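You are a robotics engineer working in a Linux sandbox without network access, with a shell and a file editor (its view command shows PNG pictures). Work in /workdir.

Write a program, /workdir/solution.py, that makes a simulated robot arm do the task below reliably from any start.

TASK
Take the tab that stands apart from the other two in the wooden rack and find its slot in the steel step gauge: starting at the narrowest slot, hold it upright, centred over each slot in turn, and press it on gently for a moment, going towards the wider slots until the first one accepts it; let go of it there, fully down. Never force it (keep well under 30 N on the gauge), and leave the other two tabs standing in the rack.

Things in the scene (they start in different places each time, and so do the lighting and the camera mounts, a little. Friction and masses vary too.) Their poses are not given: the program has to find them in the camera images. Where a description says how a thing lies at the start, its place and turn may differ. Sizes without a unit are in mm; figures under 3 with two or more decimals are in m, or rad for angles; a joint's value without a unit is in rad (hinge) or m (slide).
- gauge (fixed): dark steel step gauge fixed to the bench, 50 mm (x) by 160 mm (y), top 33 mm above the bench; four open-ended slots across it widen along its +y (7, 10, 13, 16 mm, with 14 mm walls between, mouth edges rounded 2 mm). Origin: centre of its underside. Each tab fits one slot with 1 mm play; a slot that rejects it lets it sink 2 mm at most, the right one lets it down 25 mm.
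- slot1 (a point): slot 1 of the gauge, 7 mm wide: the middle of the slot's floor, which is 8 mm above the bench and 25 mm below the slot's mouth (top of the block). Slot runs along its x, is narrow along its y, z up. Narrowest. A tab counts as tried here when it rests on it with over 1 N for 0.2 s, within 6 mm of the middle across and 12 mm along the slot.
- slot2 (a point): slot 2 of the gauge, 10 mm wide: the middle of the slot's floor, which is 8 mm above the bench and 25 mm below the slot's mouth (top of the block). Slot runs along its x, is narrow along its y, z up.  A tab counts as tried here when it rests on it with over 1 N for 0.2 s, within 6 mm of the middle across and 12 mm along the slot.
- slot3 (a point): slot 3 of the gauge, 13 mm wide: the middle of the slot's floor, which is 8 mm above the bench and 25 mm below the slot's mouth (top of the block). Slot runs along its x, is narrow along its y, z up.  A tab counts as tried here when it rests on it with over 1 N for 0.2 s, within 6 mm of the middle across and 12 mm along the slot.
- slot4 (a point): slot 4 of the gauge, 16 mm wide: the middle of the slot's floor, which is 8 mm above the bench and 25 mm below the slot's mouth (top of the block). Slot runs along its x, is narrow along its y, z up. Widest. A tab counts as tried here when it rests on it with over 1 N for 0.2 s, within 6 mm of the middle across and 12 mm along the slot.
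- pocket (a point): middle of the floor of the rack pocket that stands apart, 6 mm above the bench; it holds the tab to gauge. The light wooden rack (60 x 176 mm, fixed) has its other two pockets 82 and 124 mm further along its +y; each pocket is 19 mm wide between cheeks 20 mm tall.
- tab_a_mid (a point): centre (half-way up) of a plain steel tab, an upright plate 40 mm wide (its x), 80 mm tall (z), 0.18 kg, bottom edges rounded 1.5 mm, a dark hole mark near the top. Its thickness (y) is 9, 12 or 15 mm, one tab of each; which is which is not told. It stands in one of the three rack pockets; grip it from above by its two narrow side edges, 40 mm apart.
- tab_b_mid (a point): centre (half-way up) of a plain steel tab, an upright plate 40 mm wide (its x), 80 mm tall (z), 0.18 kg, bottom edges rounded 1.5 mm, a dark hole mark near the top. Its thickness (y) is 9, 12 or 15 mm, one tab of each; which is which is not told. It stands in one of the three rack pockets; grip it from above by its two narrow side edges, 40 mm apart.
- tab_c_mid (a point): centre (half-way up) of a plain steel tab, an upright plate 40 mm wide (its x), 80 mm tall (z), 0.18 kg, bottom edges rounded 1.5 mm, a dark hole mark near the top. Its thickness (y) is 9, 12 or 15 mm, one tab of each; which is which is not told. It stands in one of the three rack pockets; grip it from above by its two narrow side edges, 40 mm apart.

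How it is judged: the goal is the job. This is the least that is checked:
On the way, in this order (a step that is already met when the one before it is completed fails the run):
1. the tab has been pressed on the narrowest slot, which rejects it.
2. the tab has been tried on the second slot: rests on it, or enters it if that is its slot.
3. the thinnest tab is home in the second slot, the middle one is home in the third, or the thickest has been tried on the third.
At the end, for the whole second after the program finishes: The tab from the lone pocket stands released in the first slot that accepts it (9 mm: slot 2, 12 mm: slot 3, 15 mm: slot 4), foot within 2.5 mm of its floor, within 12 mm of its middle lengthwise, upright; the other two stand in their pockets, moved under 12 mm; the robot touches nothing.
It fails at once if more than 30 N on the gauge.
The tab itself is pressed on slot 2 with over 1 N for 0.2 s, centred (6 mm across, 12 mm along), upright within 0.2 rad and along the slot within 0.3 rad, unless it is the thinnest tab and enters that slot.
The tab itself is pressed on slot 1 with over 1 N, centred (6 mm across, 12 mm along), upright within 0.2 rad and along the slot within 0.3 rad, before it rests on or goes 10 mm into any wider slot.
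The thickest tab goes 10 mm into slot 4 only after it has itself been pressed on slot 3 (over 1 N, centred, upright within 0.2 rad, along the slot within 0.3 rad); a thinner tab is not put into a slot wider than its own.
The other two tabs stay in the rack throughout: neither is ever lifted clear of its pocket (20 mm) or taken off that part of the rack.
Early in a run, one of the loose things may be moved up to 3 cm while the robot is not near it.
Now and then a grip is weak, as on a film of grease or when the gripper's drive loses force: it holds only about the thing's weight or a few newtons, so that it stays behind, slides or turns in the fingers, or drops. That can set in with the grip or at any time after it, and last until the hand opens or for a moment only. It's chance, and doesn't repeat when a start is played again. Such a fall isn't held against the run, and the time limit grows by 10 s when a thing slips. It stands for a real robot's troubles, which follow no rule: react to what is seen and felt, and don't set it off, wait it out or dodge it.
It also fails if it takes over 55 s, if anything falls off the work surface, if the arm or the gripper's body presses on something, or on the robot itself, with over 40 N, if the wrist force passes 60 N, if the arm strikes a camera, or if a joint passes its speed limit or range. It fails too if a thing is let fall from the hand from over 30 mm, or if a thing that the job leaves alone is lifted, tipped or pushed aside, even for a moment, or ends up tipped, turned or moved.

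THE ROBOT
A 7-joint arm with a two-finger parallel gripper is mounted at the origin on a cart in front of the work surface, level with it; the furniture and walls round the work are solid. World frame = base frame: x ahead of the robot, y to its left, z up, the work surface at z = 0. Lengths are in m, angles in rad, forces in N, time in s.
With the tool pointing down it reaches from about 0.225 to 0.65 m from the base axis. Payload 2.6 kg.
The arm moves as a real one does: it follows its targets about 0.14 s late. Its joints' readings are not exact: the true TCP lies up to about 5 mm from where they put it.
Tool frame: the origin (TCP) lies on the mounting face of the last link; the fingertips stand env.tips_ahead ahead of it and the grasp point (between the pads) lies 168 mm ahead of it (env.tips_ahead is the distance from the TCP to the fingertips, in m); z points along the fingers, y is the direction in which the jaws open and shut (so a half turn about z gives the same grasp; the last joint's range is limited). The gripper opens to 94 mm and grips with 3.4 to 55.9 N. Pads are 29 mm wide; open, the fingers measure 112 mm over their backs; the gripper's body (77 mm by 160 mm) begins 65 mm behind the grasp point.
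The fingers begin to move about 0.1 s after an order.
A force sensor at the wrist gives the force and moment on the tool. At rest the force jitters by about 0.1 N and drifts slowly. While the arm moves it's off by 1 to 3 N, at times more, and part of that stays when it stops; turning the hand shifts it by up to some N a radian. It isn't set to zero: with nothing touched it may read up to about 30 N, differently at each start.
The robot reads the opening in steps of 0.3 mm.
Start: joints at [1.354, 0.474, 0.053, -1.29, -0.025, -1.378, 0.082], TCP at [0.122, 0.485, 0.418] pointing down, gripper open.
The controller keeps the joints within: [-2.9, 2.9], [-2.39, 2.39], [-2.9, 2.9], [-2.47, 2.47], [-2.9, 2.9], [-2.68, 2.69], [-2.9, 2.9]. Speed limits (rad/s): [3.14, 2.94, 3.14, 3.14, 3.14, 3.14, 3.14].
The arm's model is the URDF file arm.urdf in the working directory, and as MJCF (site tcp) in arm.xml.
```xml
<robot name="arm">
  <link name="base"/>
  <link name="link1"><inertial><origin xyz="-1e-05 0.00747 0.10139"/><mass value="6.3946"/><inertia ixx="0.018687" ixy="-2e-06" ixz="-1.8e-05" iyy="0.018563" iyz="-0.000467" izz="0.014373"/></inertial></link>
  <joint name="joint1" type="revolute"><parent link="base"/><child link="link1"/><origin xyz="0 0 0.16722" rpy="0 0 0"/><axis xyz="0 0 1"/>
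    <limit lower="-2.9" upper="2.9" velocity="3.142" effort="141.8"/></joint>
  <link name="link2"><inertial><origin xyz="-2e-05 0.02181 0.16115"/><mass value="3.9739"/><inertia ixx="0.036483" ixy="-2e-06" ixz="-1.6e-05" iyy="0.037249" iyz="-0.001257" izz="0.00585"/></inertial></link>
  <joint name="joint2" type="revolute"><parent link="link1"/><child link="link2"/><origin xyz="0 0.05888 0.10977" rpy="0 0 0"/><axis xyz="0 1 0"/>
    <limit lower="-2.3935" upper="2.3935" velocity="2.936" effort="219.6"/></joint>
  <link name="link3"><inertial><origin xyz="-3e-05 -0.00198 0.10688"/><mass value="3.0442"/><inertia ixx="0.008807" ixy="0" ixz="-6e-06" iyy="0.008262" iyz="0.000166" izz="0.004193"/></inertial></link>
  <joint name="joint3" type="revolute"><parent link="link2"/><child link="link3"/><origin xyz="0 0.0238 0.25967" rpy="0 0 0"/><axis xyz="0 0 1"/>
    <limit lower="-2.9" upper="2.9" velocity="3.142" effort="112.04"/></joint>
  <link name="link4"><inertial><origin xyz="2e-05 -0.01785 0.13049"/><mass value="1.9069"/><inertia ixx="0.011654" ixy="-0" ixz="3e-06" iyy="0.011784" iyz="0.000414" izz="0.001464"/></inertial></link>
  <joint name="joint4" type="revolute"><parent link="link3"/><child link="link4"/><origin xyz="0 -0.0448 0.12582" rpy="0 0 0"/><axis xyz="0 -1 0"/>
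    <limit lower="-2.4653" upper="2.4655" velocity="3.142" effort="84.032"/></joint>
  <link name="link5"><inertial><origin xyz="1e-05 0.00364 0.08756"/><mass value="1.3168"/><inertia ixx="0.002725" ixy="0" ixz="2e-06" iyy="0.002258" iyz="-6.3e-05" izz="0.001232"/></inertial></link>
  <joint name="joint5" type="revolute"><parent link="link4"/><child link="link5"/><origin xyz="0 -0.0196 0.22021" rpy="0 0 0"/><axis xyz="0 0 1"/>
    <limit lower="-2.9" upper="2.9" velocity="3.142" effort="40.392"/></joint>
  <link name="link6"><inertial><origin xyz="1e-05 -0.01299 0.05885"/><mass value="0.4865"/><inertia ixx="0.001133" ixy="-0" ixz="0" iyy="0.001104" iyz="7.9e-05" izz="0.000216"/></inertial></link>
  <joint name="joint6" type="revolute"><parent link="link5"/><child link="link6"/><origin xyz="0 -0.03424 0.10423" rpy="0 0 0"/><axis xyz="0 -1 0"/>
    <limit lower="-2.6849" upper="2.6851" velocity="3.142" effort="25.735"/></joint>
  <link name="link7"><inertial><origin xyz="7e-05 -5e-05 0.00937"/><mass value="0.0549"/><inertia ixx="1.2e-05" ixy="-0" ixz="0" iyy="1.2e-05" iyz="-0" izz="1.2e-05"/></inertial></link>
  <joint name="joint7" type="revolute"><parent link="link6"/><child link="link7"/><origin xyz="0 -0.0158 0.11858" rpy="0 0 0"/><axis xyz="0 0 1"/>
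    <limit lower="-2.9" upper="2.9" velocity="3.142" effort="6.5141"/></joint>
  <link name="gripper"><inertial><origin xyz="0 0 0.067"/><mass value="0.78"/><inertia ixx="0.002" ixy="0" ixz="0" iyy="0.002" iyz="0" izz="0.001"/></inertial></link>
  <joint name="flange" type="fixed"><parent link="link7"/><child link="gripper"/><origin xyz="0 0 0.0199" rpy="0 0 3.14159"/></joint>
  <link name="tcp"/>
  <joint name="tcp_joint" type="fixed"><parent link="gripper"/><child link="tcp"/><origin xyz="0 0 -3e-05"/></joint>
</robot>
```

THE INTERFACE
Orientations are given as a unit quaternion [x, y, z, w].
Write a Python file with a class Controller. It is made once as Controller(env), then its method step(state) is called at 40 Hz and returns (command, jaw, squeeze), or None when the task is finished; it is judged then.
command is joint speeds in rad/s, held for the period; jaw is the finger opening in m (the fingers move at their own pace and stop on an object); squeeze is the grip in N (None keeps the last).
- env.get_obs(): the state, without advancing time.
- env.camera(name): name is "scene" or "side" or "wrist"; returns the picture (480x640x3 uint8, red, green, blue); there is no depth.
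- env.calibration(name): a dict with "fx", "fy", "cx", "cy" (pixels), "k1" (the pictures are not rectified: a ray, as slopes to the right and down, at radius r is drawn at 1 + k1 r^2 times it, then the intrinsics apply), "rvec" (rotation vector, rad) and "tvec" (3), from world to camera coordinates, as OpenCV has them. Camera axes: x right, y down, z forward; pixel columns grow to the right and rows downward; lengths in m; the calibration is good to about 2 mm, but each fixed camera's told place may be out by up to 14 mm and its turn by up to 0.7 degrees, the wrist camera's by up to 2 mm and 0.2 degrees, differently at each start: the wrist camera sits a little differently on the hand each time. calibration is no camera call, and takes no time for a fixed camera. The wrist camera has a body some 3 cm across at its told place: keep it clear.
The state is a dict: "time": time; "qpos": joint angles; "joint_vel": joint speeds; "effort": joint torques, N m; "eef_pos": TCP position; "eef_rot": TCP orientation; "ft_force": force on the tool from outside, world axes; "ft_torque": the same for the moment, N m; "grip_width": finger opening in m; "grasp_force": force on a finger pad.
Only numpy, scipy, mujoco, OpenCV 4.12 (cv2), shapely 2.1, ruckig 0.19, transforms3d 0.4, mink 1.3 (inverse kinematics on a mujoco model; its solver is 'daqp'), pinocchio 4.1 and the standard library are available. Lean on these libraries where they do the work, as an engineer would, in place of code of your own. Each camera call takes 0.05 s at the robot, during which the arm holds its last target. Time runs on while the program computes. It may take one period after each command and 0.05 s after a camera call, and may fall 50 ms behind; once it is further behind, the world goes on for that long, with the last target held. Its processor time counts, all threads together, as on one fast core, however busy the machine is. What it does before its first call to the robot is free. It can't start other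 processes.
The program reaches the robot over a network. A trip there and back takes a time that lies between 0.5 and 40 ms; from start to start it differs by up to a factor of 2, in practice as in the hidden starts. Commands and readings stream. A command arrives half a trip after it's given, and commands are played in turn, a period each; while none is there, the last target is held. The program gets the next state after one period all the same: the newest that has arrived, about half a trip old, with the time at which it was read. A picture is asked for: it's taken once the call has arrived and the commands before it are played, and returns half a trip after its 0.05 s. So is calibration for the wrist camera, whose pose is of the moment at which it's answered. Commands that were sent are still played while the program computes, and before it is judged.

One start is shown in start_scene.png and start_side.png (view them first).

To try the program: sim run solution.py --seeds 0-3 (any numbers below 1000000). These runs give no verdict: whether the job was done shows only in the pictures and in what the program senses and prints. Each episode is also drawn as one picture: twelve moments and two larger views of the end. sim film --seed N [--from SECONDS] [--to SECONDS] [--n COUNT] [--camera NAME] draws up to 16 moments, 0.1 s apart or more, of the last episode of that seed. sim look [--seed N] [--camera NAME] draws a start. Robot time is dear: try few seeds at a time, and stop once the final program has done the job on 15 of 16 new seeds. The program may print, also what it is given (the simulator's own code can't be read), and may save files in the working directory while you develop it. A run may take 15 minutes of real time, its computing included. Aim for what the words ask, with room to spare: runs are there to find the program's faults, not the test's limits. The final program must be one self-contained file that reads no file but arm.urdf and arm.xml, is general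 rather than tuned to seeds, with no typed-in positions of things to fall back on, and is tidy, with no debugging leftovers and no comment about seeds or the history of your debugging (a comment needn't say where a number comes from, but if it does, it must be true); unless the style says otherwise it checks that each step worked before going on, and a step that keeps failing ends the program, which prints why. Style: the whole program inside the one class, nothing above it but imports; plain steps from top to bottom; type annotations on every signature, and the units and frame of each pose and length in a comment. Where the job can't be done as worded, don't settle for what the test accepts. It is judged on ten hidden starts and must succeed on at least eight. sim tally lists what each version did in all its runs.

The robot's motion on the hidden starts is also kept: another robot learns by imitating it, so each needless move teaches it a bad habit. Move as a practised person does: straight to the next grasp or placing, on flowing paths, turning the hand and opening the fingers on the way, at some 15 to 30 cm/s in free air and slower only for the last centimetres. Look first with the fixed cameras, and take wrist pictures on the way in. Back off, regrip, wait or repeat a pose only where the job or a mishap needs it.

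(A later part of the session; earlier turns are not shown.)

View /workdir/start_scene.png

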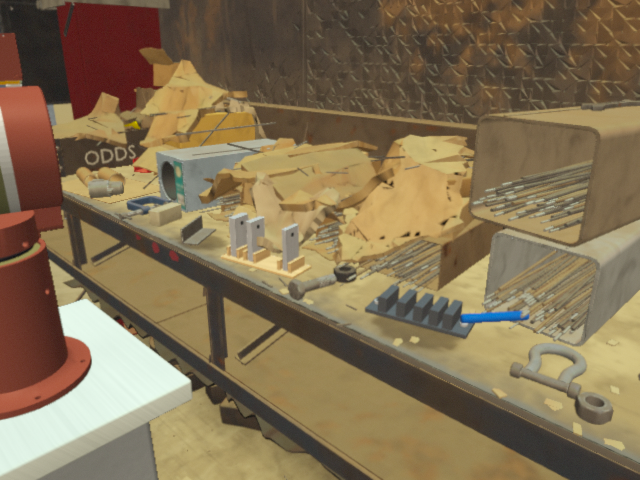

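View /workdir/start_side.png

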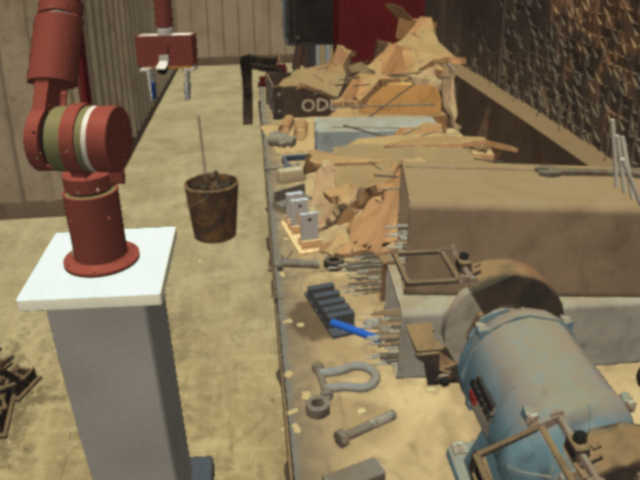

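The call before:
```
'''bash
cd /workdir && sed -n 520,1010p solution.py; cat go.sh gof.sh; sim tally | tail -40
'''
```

```text
        fit = fit_from(0)
        if fit.match > 0.75 and abs((fit.pose - self.seen)[2, 3]) < 0.0007:
            return 0.0
        if fit.match < 0.75:
            fit = max([fit] + [fit_from(slide) for slide in np.arange(-0.024, 0.031, 0.006)], key=lambda f: f.match)
        slide = (np.linalg.inv(self.seen) @ fit.pose)[2, 3]  # m
        if fit.match < 0.9 or self.depth() < self.ENTERED:  # down a slot, the wall would pass for the tab's foot
            turned = max((fit_from(s, turn) for s in {0, slide} for turn in np.linspace(-0.32, 0.32, 9)),
                         key=lambda f: f.match)
            turn = self.vector(np.linalg.inv(self.seen) @ turned.pose)[5]  # rad
            if abs(turn) > 0.035 and turned.match > min(fit.match, 0.9):
                fit = turned
        if fit.match < 0.55:
            raise self.Lost("the tab is not seen between the fingers")
        moved = np.linalg.norm((fit.pose - self.seen)[1:3, 3])
        self.update_grip(fit.pose)
        return moved

    def update_grip(self, seen: np.ndarray) -> None:
        """Moves the tab in the fingers to where it is now seen (pose, hand frame), keeping the range correction."""
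        self.grip, self.seen = seen @ np.linalg.inv(self.seen) @ self.grip, seen

    # ---------------------------------------------------------------- where things are

    def hand(self, state: Optional[dict] = None) -> np.ndarray:
        """The hand's pose, world frame."""
        state = state or self.state
        tool = np.eye(4)
        tool[:3, :3], tool[:3, 3] = Rotation.from_quat(state["eef_rot"]).as_matrix(), state["eef_pos"]
        return tool @ self.HAND_IN_TOOL

    def tab(self) -> np.ndarray:
        """The held tab's pose, world frame."""
        return self.hand() @ self.grip

    def depth(self) -> float:
        """How far the held tab's foot is below the slots' mouths (m, along gauge z)."""
        return self.MOUTH - (np.linalg.inv(self.gauge) @ self.tab())[2, 3]

    def slot(self, slot: int, height: float) -> np.ndarray:
        """The pose (world frame) of a tab centred over the slot, its foot `height` m above the mouth."""
        return self.facing(self.gauge @ self.pose(y=self.SLOT_MIDDLES[slot], z=self.MOUTH + height))

    def facing(self, tab: np.ndarray) -> np.ndarray:
        """The tab's pose (world frame) or its half turn: the one that the last joint can reach with less turning."""
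        heading = np.arctan2(tab[1, 3], tab[0, 3]) - 0.35  # rad, world frame
        return tab if tab[:2, 0] @ (np.cos(heading), np.sin(heading)) > 0 else tab @ self.pose(yaw=np.pi)

    def opening_at(self, tab: np.ndarray) -> float:
        """How wide (m) the fingers have room to open round a tab at this pose (world frame)."""
        cramped = tab[0, 3] > self.DUCTS_X - 0.095 and tab[1, 3] < self.DUCTS_Y
        return self.NARROW + 0.004 if cramped else self.WIDE

    def at_tab_width(self) -> bool:
        return 0.037 < self.state["grip_width"] < 0.043

    @staticmethod
    def is_over(tab: np.ndarray, shape: np.ndarray, pose: np.ndarray) -> bool:
        """Whether the tab's foot is over the base of the shape (both poses in the world frame)."""
        foot = (np.linalg.inv(pose) @ tab)[:2, 3]  # m, the shape's frame
        return bool(((foot > shape[0, 0, :2]) & (foot < shape[0, 1, :2])).all())

    def is_home(self, tab: np.ndarray, slot: int) -> bool:
        """Whether a tab seen at this pose (world frame) stands down in the slot, and fits it."""
        off = np.abs((np.linalg.inv(self.slot(slot, -self.SLOT_DEPTH)) @ tab)[:3, 3])  # m
        return self.thickness < self.SLOT_WIDTHS[slot] and tab[2, 2] > 0.98 and (off < (0.015, 0.006, 0.009)).all()

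    def sinkage(self, slot: int) -> float:
        """How far (m) the rounded edges let the tab sink into a slot that is too narrow for it."""
        radii = 0.002 + 0.0015  # m
        apart = np.clip((self.SLOT_WIDTHS[slot] - self.thickness) / 2 + radii, 0, radii)  # m, between their centres
        return radii - np.sqrt(radii ** 2 - apart ** 2)

    def on_mouth(self, tab: np.ndarray) -> bool:
        """Whether a tab resting at this pose (world frame) is on top of the gauge."""
        return -self.ENTERED < tab[2, 3] - self.slot(0, 0)[2, 3] < 0.006

    def upright(self, tab: np.ndarray) -> np.ndarray:
        """The tab's pose (world frame), stood upright about its foot."""
        return self.pose(*self.vector(tab)[:4])

    def lean(self) -> float:
        """How far (rad) the held tab is from upright."""
        return np.arccos(min(self.tab()[2, 2], 1))

    def measure_grip(self, view: SimpleNamespace) -> None:
        """Refines the tab's pose in the fingers from a view that shows its foot against the bench."""
        self.track(view)
        fit = self.fit(view, self.tab_shape(self.thickness), view.hand @ self.grip,
                       (0.003, 0.005, 0.008, 0.004, 0.002, 0.003, 0), reaches=(3, 2, 2))
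        if fit.match > 0.9:
            grip = np.linalg.inv(view.hand) @ fit.pose
            if self.bench is not None:
                self.bench += (grip - self.grip)[2, 3]
            self.grip = self.seen = grip

    def set_thickness(self, measured: float) -> None:
        """Notes which of the three thicknesses (m) the tab has."""
        self.thickness = min(self.THICKNESSES, key=lambda thickness: abs(thickness - measured))

    def correct_range(self, excess: float) -> None:
        """A picture gives direction well and range less well: moves the tab's foot `excess` m up its line of sight."""
        sight = self.mount[:3, 3] - self.grip[:3, 3]  # m, hand frame
        self.grip = self.pose(*sight * np.clip(excess, -0.005, 0.005) / sight[2]) @ self.grip

    def find_on_bench(self, scene: SimpleNamespace, side: SimpleNamespace, shape: np.ndarray, height: float,
                      turn: float) -> Optional[np.ndarray]:
        """Tries the shape all over the arm's reach, its origin at world z `height` (m), turned by up to `turn` (rad).

        Returns the pose (world frame) that both cameras agree on best, averaged over the two.
        """
        rough = []
        for x, y in itertools.product(np.arange(0.3, 0.65, 0.15), np.arange(-0.45, 0.46, 0.15)):
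            guess = self.pose(x, y - shape[..., 1].mean(), height)
            score, pose = self.search(scene, shape, self.turned(guess, shape, np.arange(0, turn, 0.3)), 0.08)
            if 0.225 < np.hypot(*pose[:2, 3]) < 0.7:
                rough.append((score, pose))
        best = (0.0, None)
        for _, pose in sorted(rough, key=lambda found: -found[0])[:5]:
            turns = np.add.outer((0, np.pi), np.linspace(-0.2, 0.2, 9)).ravel()
            score, pose = self.search(scene, shape, self.turned(pose, shape, turns), 0.04)
            side_score, side_pose = self.search(side, shape, [pose], 0.04)
            if score + side_score / 2 > best[0]:
                pose[:2, 3] += (side_pose - pose)[:2, 3] / 2 if side_score > 0.5 else 0
                best = (score + side_score / 2, pose)
        return best[1] if best[0] > 0.75 else None

    def gauge_match(self, view: SimpleNamespace, gauge: np.ndarray) -> float:
        """How well a fixed camera's view agrees with the gauge near this pose (world frame), from 0 to 1."""
        gauge = self.search(view, self.GAUGE, [gauge], 0.03)[1]
        return self.fit(view, self.GAUGE, gauge, (0.01, 0.01, 0, 0.1, 0, 0, 0), reaches=(4, 2, 2)).match

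    def locate_gauge(self, view: SimpleNamespace, guess: np.ndarray) -> bool:
        """Fits the gauge in a wrist view near this pose (world frame), and tells whether that worked."""
        fits = [self.fit(self.masked(view), self.GAUGE, way, (0.01, 0.01, 0.006, 0.1, 0.002, 0.002, 0))
                for way in self.turned(guess, self.GAUGE, (0, np.pi))]
        fit = fits[1] if fits[1].match > fits[0].match + 0.1 else fits[0]
        if fit.match > 0.65:
            self.gauge = fit.pose
        return fit.match > 0.65

    def locate_row(self, view: SimpleNamespace) -> None:
        """Places the lone pocket by the row of three tabs in a wrist view."""
        guesses = self.turned(self.pocket, self.TAB_ROW, np.linspace(-0.12, 0.12, 7))
        self.pocket = self.search(view, self.TAB_ROW, guesses, 0.075)[1]

    def find_in_pocket(self, view: SimpleNamespace) -> Optional[np.ndarray]:
        """The pose (world frame) of an upright tab within some 35 mm of the lone pocket, if the wrist view shows one."""
        shape = self.TAB_ROW[:1]
        _, guess = self.search(view, shape, self.turned(self.pocket, shape, np.linspace(-0.15, 0.15, 5)), 0.035)
        fit = self.fit(view, self.tab_shape(0.012), guess, (0.01, 0.01, 0.003, 0.2, 0, 0, 0.3), lowest=0.035)
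        if fit.match < 0.55:
            return None
        self.set_thickness(0.012 * fit.stretch)
        return fit.pose

    def find_lost(self, view: SimpleNamespace) -> Optional[np.ndarray]:
        """The pose (world frame) of the tab, standing or lying, found by the bright face that it turns upwards."""
        dimmest = view.rgb.min(-1)
        bright = view.steel * np.clip(3 * (dimmest / np.percentile(dimmest[::8, ::8], 70) - 1.2), 0, 1)
        for screen, pose in view.screens + [(self.RACK[1:] + [[-0.01], [0.01]], self.pocket)]:
            self.paint(bright, self.corner_pixels(view, screen, pose), 0.0)
        faces = SimpleNamespace(**{**vars(view), "steel": bright})
        whole = self.tab_shape(self.thickness)
        top = np.maximum(whole, (-1, -1, 0.079))
        _, _, stats, centres = cv2.connectedComponentsWithStats((bright > 0.5).astype(np.uint8))
        best = (0.0, None)
        for centre in centres[1:][stats[1:, cv2.CC_STAT_AREA] > 250]:
            for (shape, pitch, middle), support in itertools.product(
                    ((top, 0, 0.08), (whole, np.pi / 2, self.thickness / 2)), (0.003, 0.018, self.MOUTH)):
                place = self.unproject(view, centre, support + middle)  # m, world frame
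                guess = self.pose(*place, pitch=pitch) @ self.pose(*-shape.mean((0, 1)))
                score, guess = self.search(faces, shape, self.turned(guess, shape, np.arange(0, np.pi, 0.13)), 0.02)
                if score > 0.4 and 0.225 < np.hypot(*place[:2]) < 0.7:
                    fit = self.refit(view, guess, strict=False)
                    best = max(best, (score + fit.match * (fit.match > 0.6), fit.pose), key=lambda found: found[0])
        if best[0] < 1.1:
            return None
        tab = best[1]
        if tab[2, 2] < 0.7:  # the hole mark tells a lying tab's top from its foot
            face = np.sign(tab[2, 1]) * self.thickness / 2
            marks = self.project(view, self.apply(tab, np.array([[0, face, 0.065], [0, face, 0.015]])))
            near_top, near_foot = (cv2.getRectSubPix(dimmest, (9, 9), tuple(mark)).min() for mark in marks)
            if near_foot < near_top:
                tab = tab @ self.pose(z=0.08, roll=np.pi)
        return tab

    def refit(self, view: SimpleNamespace, guess: np.ndarray, strict: bool = True) -> SimpleNamespace:
        """Fits the tab, at any slant, near this pose (world frame); if `strict`, it counts as lost when that fails."""
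        standing = guess[2, 2] > 0.99 and not self.gripping
        middle = self.pose(z=0.04)  # pose, tab frame
        fit = max((self.fit(view, self.tab_shape(self.thickness) - middle[:3, 3], guess @ middle @ self.pose(pitch=tilt),
                            (0.008, 0.008, 0.008, 0.1, 0, 0, 0) if standing else (0.008, 0.008, 0.008, 0.03, 0.1, 0.03, 0),
                            lowest=0.005 if standing else -1, reaches=(8, 4, 2, 2))
                   for tilt in ((0,) if standing else (0, -0.2, 0.2))), key=lambda f: f.match)
        if strict and fit.match < 0.6:
            raise self.Lost("the tab is not seen where it was")
        fit.pose = fit.pose @ np.linalg.inv(middle)
        return fit

    def fit_standing(self, view: SimpleNamespace, guess: np.ndarray) -> Optional[np.ndarray]:
        """The pose (world frame) of the measured tab, if the wrist view shows it standing close to the guess."""
        fit = self.fit(view, self.tab_shape(self.thickness), guess, (0.005, 0.005, 0.005, 0.1, 0, 0, 0), lowest=0.045,
                       reaches=(8, 4, 2, 2))
        return fit.pose if fit.match > 0.6 else None

    # ---------------------------------------------------------------- pictures

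    def look_fixed(self, name: str) -> SimpleNamespace:
        lens = self.env.calibration(name)
        return self.make_view(self.env.camera(name), lens, self.camera_pose(lens))

    def look(self) -> SimpleNamespace:
        """A wrist view, with the hand's pose (world frame) at the moment of the picture."""
        before, picture, after = self.state, self.env.camera("wrist"), self.env.get_obs()
        share = 1 - self.PICTURE_AGE / max(after["time"] - before["time"], 0.05)
        hand = self.pose(*((1 - share) * self.vector(self.hand(before)) + share * self.vector(self.hand(after))))
        view = self.make_view(picture, self.lens, hand @ self.mount)
        view.hand, view.screens = hand, [(self.hand_shape(before["grip_width"]), hand)]
        self.state = after
        return view

    @staticmethod
    def make_view(picture: np.ndarray, lens: dict, camera: np.ndarray) -> SimpleNamespace:
        """A picture with its camera's pose (world frame); `steel` is 1 on grey things and 0 on the warm bench.

        `screens` lists the shapes, with their poses (world frame), that hide what is behind them.
        """
        rgb = cv2.GaussianBlur(picture.astype(np.float32), (0, 0), 0.8)
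        warmth = (rgb[..., 0] - rgb[..., 2]) / (rgb[..., 0] + rgb[..., 2] + 10)
        steel = np.clip(1.5 - warmth / (0.6 * np.percentile(warmth[::8, ::8], 60)), 0, 1).astype(np.float32)
        return SimpleNamespace(rgb=rgb, steel=steel, lens=lens, camera=camera, from_world=np.linalg.inv(camera),
                               screens=[])

    def masked(self, view: SimpleNamespace) -> SimpleNamespace:
        """The wrist view with the held tab among its screens."""
        tab = (self.tab_shape(self.thickness + 0.002), view.hand @ self.grip)
        return SimpleNamespace(**{**vars(view), "screens": view.screens + [tab]})

    def search(self, view: SimpleNamespace, shape: np.ndarray, guesses: Sequence[np.ndarray],
               radius: float) -> tuple[float, np.ndarray]:
        """Slides the silhouette of each guess (pose, world frame) over the steel, by up to about `radius` m.

        Returns the best contrast with its surround (up to 1) and that pose.
        """
        unknown = 0.35
        steel = view.steel.copy()
        for screen, pose in view.screens:
            self.paint(steel, self.corner_pixels(view, screen, pose), unknown)
        middle = shape.mean((0, 1))  # m, the shape's frame
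        scale = view.lens["fx"] / np.linalg.norm(self.apply(guesses[0], middle) - view.camera[:3, 3])  # px/m
        shrink = min(1.0, 450 / scale)
< truncated lines 253-269 >
                best = (score, self.pose(*(self.unproject(view, pixel, centre[2]) - centre)) @ guess)
        return best

    def fit(self, view: SimpleNamespace, shape: np.ndarray, guess: np.ndarray, freedom: Sequence[float],
            lowest: float = -1.0, reaches: Sequence[int] = (6, 3, 2, 2)) -> SimpleNamespace:
        """Moves the shape from the guess (pose, world frame) until its edges lie on the picture's.

        `freedom` is how far it may go: x, y, z (m), yaw, roll, pitch (rad) in its own frame, and stretch along its y.
        Edges below `lowest` (m, its own z) are left out; `reaches` is how far each round looks for an edge (px).
        Returns `pose` (world frame) and `match`, the share of the edges that were found in place.
        """
        points, along = self.visible_edges(view, shape, guess, lowest)
        if len(points) < 12:
            return SimpleNamespace(pose=guess, stretch=1.0, match=0.0)

        def pixels(change: np.ndarray, where: np.ndarray = points) -> np.ndarray:
            return self.project(view, self.apply(guess @ self.pose(*change[:6]), where * (1, 1 + change[6], 1)))

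        change, stiffness = np.zeros(7), (0.5 / (np.array(freedom) + 1e-9)) ** 2
        for reach in reaches:
            at = pixels(change)
            tangent = pixels(change, points + along) - at
            length = np.linalg.norm(tangent, axis=1)  # px of edge that each point stands for
            normal = tangent[:, ::-1] * (1, -1) / length[:, None]
            offset, clarity = self.nearest_edges(view, at, normal, reach)
            slope = np.stack([((pixels(change + d) - at) * normal).sum(1) / 1e-5 for d in 1e-5 * np.eye(7)], axis=1)
            update = np.zeros(7)
            for tolerance in (reach, reach / 2, reach / 4, reach / 4):
                weight = clarity * length / 4 / (1 + ((offset - slope @ update) / tolerance) ** 2) ** 2
                update = np.linalg.solve(slope.T @ (weight[:, None] * slope) + np.diag(stiffness),
                                         slope.T @ (weight * offset) - stiffness * change)
            change += update
        in_place = (np.abs(offset - slope @ update) < 1) & (clarity > 0.15)
        return SimpleNamespace(pose=guess @ self.pose(*change[:6]), stretch=1 + change[6],
                               match=np.average(in_place, weights=length))

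    def visible_edges(self, view: SimpleNamespace, shape: np.ndarray, pose: np.ndarray,
                      lowest: float) -> tuple[np.ndarray, np.ndarray]:
        """Points on the shape's sharp edges that the camera sees, and the step to each one's neighbour.

        Both are in m in the shape's frame, as is the height `lowest`; the shape's pose is in the world frame.
        """
        points, along = [], []
        for box, (a, b) in itertools.product(shape, itertools.combinations(self.CORNERS, 2)):
            if np.abs(a - b).sum() == 1:
                start, end = box[a, range(3)], box[b, range(3)]
                count = max(2, int(np.linalg.norm(end - start) / 0.003))
                step = (end - start) / (count + 1)
                points.append(start + np.arange(1, count + 1)[:, None] * step)
                along.append(np.tile(step, (count, 1)))
        points, along = np.vstack(points), np.vstack(along)
        around = (points[:, None] + 1e-4 * (self.CORNERS - 0.5))[:, :, None]
        solid = ((around > shape[:, 0]) & (around < shape[:, 1])).all(-1).any(-1).sum(-1)
        keep = np.isin(solid, (2, 6)) & (points[:, 2] > lowest)  # an outer or an inner edge, not a seam between boxes
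        if shape is self.GAUGE:
            keep &= (along[:, 0] == 0) | (points[:, 2] < self.MOUTH - 0.001)  # the mouths are rounded
        points, along = points[keep], along[keep]
        world = self.apply(pose, points)
        at = self.project(view, world)
        seen = (at > 4).all(1) & (at < np.array(view.steel.shape[::-1]) - 5).all(1)
        for screen, screen_pose in [(shape, pose)] + view.screens:
            into = np.linalg.inv(screen_pose)
            start = self.apply(into, world)[:, None, None]
            crossing = (screen + [[1e-5], [-1e-5]] - start) / (self.apply(into, view.camera[:3, 3]) - start + 1e-12)
            seen &= (np.maximum(crossing.min(2).max(-1), 0) >= np.minimum(crossing.max(2).min(-1), 1)).all(1)
        return points[seen], along[seen]

    @staticmethod
    def nearest_edges(view: SimpleNamespace, at: np.ndarray, normal: np.ndarray,
                      reach: int) -> tuple[np.ndarray, np.ndarray]:
        """For each pixel, the offset (px, along its normal) to a colour edge nearby, and its clarity from 0 to 1."""
        offsets = np.arange(-reach - 1, reach + 1.1, 0.5)
        line = at[:, None] + offsets[:, None] * normal[:, None]
        beside = (normal[:, ::-1] * (1, -1))[:, None]
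        colours = sum(cv2.remap(view.rgb, np.float32(line + k * beside), None, cv2.INTER_CUBIC) for k in (-1, 0, 1)) / 3
        contrast = np.linalg.norm(colours[:, 2:] - colours[:, :-2], axis=-1)
        left, peak, right, offsets = contrast[:, :-2], contrast[:, 1:-1], contrast[:, 2:], offsets[2:-2]
        merit = np.where((peak >= left) & (peak > right), peak, 0) * np.exp(-0.5 * (offsets / reach) ** 2)
        pick = np.arange(len(at)), merit.argmax(1)
        left, peak, right = left[pick], peak[pick], right[pick]
        offset = offsets[pick[1]] + 0.25 * np.clip((left - right) / np.minimum(left - 2 * peak + right, -1e-6), -1, 1)
        return offset, np.clip((peak - 3) / 12, 0, 1) * (merit[pick] > 0)

    def corner_pixels(self, view: SimpleNamespace, shape: np.ndarray, pose: np.ndarray) -> np.ndarray:
        """The corners (px) of each box of the shape at this pose (world frame)."""
        return self.project(view, self.apply(pose, shape[:, self.CORNERS, range(3)]))

    @staticmethod
    def paint(canvas: np.ndarray, boxes: np.ndarray, value: float) -> None:
        """Fills the outline of each box, given by its corners (px)."""
        for corners in boxes:
            cv2.fillConvexPoly(canvas, cv2.convexHull(np.round(corners * 8).astype(np.int32)), value, shift=3)

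    def project(self, view: SimpleNamespace, points: np.ndarray) -> np.ndarray:
        """Points (m, world frame) to px; the distortion is capped beyond the picture's rim."""
        lens, local = view.lens, self.apply(view.from_world, points)
        slopes = local[..., :2] / np.maximum(local[..., 2:], 0.02)
        slopes = slopes * (1 + lens["k1"] * np.minimum((slopes ** 2).sum(-1, keepdims=True), 1.5))
        return slopes * (lens["fx"], lens["fy"]) + (lens["cx"], lens["cy"])

    @staticmethod
    def unproject(view: SimpleNamespace, pixel: np.ndarray, height: float) -> np.ndarray:
        """The point (m, world frame) at world z `height` that is seen at this pixel."""
        lens = view.lens
        matrix = np.array([[lens["fx"], 0, lens["cx"]], [0, lens["fy"], lens["cy"]], [0, 0, 1]])
        slopes = cv2.undistortPoints(np.reshape(pixel, (1, 1, 2)).astype(float), matrix, np.array([lens["k1"], 0, 0, 0]))
        ray = view.camera[:3, :3] @ np.append(slopes, 1)
        return view.camera[:3, 3] + ray * (height - view.camera[2, 3]) / ray[2]

    # ---------------------------------------------------------------- motion

    def aim(self, hand: np.ndarray, climb: Optional[float] = None) -> None:
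        """Bends the path towards this hand pose (world frame), at up to `climb` m/s along world z.

        Where the gripper's body would meet the ducts, the hand keeps back along the jaws' line (a slot's length).
        """
        corners = self.apply(hand, self.BODY[0, self.CORNERS, range(3)])  # m, world frame
        intrusion = np.max(corners[corners[:, 1] < self.DUCTS_Y, 0] - self.DUCTS_X, initial=0)  # m
        back = hand[:3, 0] / hand[0, 0] if abs(hand[0, 0]) > 0.7 else np.array([1, 0, 0])  # world axes
        self.goal = self.vector(self.pose(*-intrusion * back) @ hand)
        self.climb = climb or self.climb

    def aim_tab(self, tab: np.ndarray, climb: Optional[float] = None) -> None:
        """As `aim`, for a pose (world frame) of the held tab."""
        self.aim(tab @ np.linalg.inv(self.grip), climb)

    def nudge(self, shift: Sequence[float]) -> None:
        """Shifts the path and its goal at once (m, world axes)."""
        shift = np.append(shift, np.zeros(3))
        self.goal, self.path.current_position = self.goal + shift, self.path.current_position + shift

    def remaining(self) -> np.ndarray:
        """From the path's present point to its goal (m and rad, world frame)."""
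        return self.goal - self.path.current_position

    def until_within(self, across: float = np.inf, height: float = np.inf) -> Steps:
        """Follows the path until it is this near to its goal (m, in world x-y and z); a turn counts at 0.1 m radius."""
        while np.linalg.norm(self.remaining() * (1, 1, 0, 0.1, 0.1, 0.1)) > across or abs(self.remaining()[2]) > height:
            yield

    def until(self, condition: Callable[[], bool], failure: str) -> Steps:
        """Waits up to 2 s for the condition, and otherwise ends the program with this message."""
        for _ in range(round(2 / self.PERIOD)):
            if condition():
                return
            yield
        raise RuntimeError(failure)

    def settle(self) -> Steps:
        """Follows the path to its goal, and lets the arm catch up."""
        while np.abs(self.remaining()).max() > 1e-4:
            yield
        yield from self.wait(0.25)

    def halt(self) -> Steps:
        """Brings the hand to rest where its path is about to be."""
        self.goal = self.path.current_position + 0.15 * np.array(self.path.current_velocity)
        yield from self.settle()

    def wait(self, seconds: float) -> Steps:
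        for _ in range(round(seconds / self.PERIOD)):
            yield

    def joint_speeds(self) -> np.ndarray:
        """Advances the path by one period, and returns the joint speeds (rad/s) that follow it."""
        self.path.target_position = self.goal
        self.path.max_velocity = [0.23, 0.23, self.climb, 1.2, 1.0, 1.0]  # m/s, rad/s
        self.planner.update(self.path, self.next)
        self.next.pass_to_input(self.path)
        return self.move_joints(self.arm, self.next.new_position, self.PERIOD)

    def move_joints(self, arm: mink.Configuration, point: Sequence[float], seconds: float) -> np.ndarray:
        """Moves the model arm towards a point of the path (m and rad, world frame); returns its speeds (rad/s)."""
        self.reach.set_target(mink.SE3.from_matrix(self.pose(*point) @ np.linalg.inv(self.HAND_IN_TOOL)))
        speeds = mink.solve_ik(arm, [self.reach, self.elbow], seconds, "daqp", 1e-6, limits=self.limits)
        arm.integrate_inplace(speeds, seconds)
        return speeds

    # ---------------------------------------------------------------- poses and shapes

    @staticmethod
    def pose(x: float = 0, y: float = 0, z: float = 0, yaw: float = 0, roll: float = 0, pitch: float = 0) -> np.ndarray:
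        """A pose from a place (m) and turns (rad) about z, then the new y, then the new x."""
        pose = np.eye(4)
        pose[:3, :3], pose[:3, 3] = Rotation.from_euler("ZYX", [yaw, roll, pitch]).as_matrix(), (x, y, z)
        return pose

    @staticmethod
    def vector(pose: np.ndarray) -> np.ndarray:
        """The inverse of `pose`."""
        return np.append(pose[:3, 3], Rotation.from_matrix(pose[:3, :3]).as_euler("ZYX"))

    @staticmethod
    def apply(pose: np.ndarray, points: np.ndarray) -> np.ndarray:
        """Points (m) from the posed frame to its parent frame."""
        return points @ pose[:3, :3].T + pose[:3, 3]

    @staticmethod
    def camera_pose(lens: dict) -> np.ndarray:
        """The camera's pose (world frame) from its calibration."""
        from_world = np.eye(4)
        from_world[:3, :3], from_world[:3, 3] = Rotation.from_rotvec(lens["rvec"]).as_matrix(), lens["tvec"]
        return np.linalg.inv(from_world)

    def turned(self, pose: np.ndarray, shape: np.ndarray, angles: Iterable[float]) -> list[np.ndarray]:
        """The pose (world frame) turned by each angle (rad) about the vertical through the shape's middle."""
        middle = self.apply(pose, shape.mean((0, 1)))  # m, world frame
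        return [self.pose(*middle, yaw=angle) @ self.pose(*-middle) @ pose for angle in angles]

    @staticmethod
    def tab_shape(thickness: float) -> np.ndarray:
        """A tab's shape (m, tab frame); seen from above, its rounded foot seems to end 1 mm early."""
        return np.array([[[-0.02, -thickness / 2, 0.001], [0.02, thickness / 2, 0.08]]])

    @staticmethod
    def hand_shape(opening: float) -> np.ndarray:
        """The shape (m, hand frame) of what hides the wrist camera's view: the body and the fingers."""
        finger = np.array([[[0, -0.0155, -0.012], [0.014, 0.0155, 0.035]],
                           [[0.002, -0.0155, 0.035], [0.03, 0.0155, 0.065]]]) + (opening / 2, 0, 0)
        return np.vstack([[[[-0.08, -0.0385, 0.108], [0.08, 0.0385, 0.13]]], finger, np.sort(finger * (-1, 1, 1), axis=1)])
cat solution.py wrap.py > dev.py; sim run dev.py --seeds $1 | grep -v 'drawn\|printed'
cat solution.py wrap.py > devf.py; sed "s/COND/$2/; s/DUR/$3/" fault.py >> devf.py; sim run devf.py --seeds $1 | grep -v 'drawn\|printed'
versions 1-2: 5 runs
version 3, probe0.py: 14 runs, on seeds 4-15,19,25; peak wrist force 0 N, highest fall 0 mm, largest shift of a thing to be left alone 0 mm
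version 4, dev.py: 3 runs, on seeds 1-3; peak wrist force 10 N, highest fall 10 mm, largest shift of a thing to be left alone 0 mm
version 5, dev.py: 4 runs, on seeds 3-6; peak wrist force 3 N, highest fall 0 mm, largest shift of a thing to be left alone 0 mm
version 6, dev.py: 4 runs, on seeds 3-6; peak wrist force 11 N, highest fall 0 mm, largest shift of a thing to be left alone 0 mm
version 7, dev.py: 8 runs, on seeds 6-13; peak wrist force 9 N, highest fall 0 mm, largest shift of a thing to be left alone 0 mm
version 8, dev.py: 12 runs, on seeds 14-25; peak wrist force 60 N, highest fall 1 mm, largest shift of a thing to be left alone 0 mm
version 9, dev.py: 4 runs, on seeds 17,19-20,25; peak wrist force 9 N, highest fall 0 mm, largest shift of a thing to be left alone 0 mm
version 10, devf.py: 2 runs, on seeds 4,9; peak wrist force 8 N, highest fall 49 mm, largest shift of a thing to be left alone 3 mm
version 11, devf.py: 1 runs, on seeds 7; peak wrist force 25 N, highest fall 6 mm, largest shift of a thing to be left alone 0 mm
version 12, devf.py: 1 runs, on seeds 8; peak wrist force 8 N, highest fall 0 mm, largest shift of a thing to be left alone 8 mm
version 13, devc.py: 3 runs, on seeds 14,21-22; peak wrist force 8 N, highest fall 0 mm, largest shift of a thing to be left alone 0 mm
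version 14, devf.py: 2 runs, on seeds 12,24; peak wrist force 8 N, highest fall 38 mm, largest shift of a thing to be left alone 25 mm
The program as it stands hasn't run.
```

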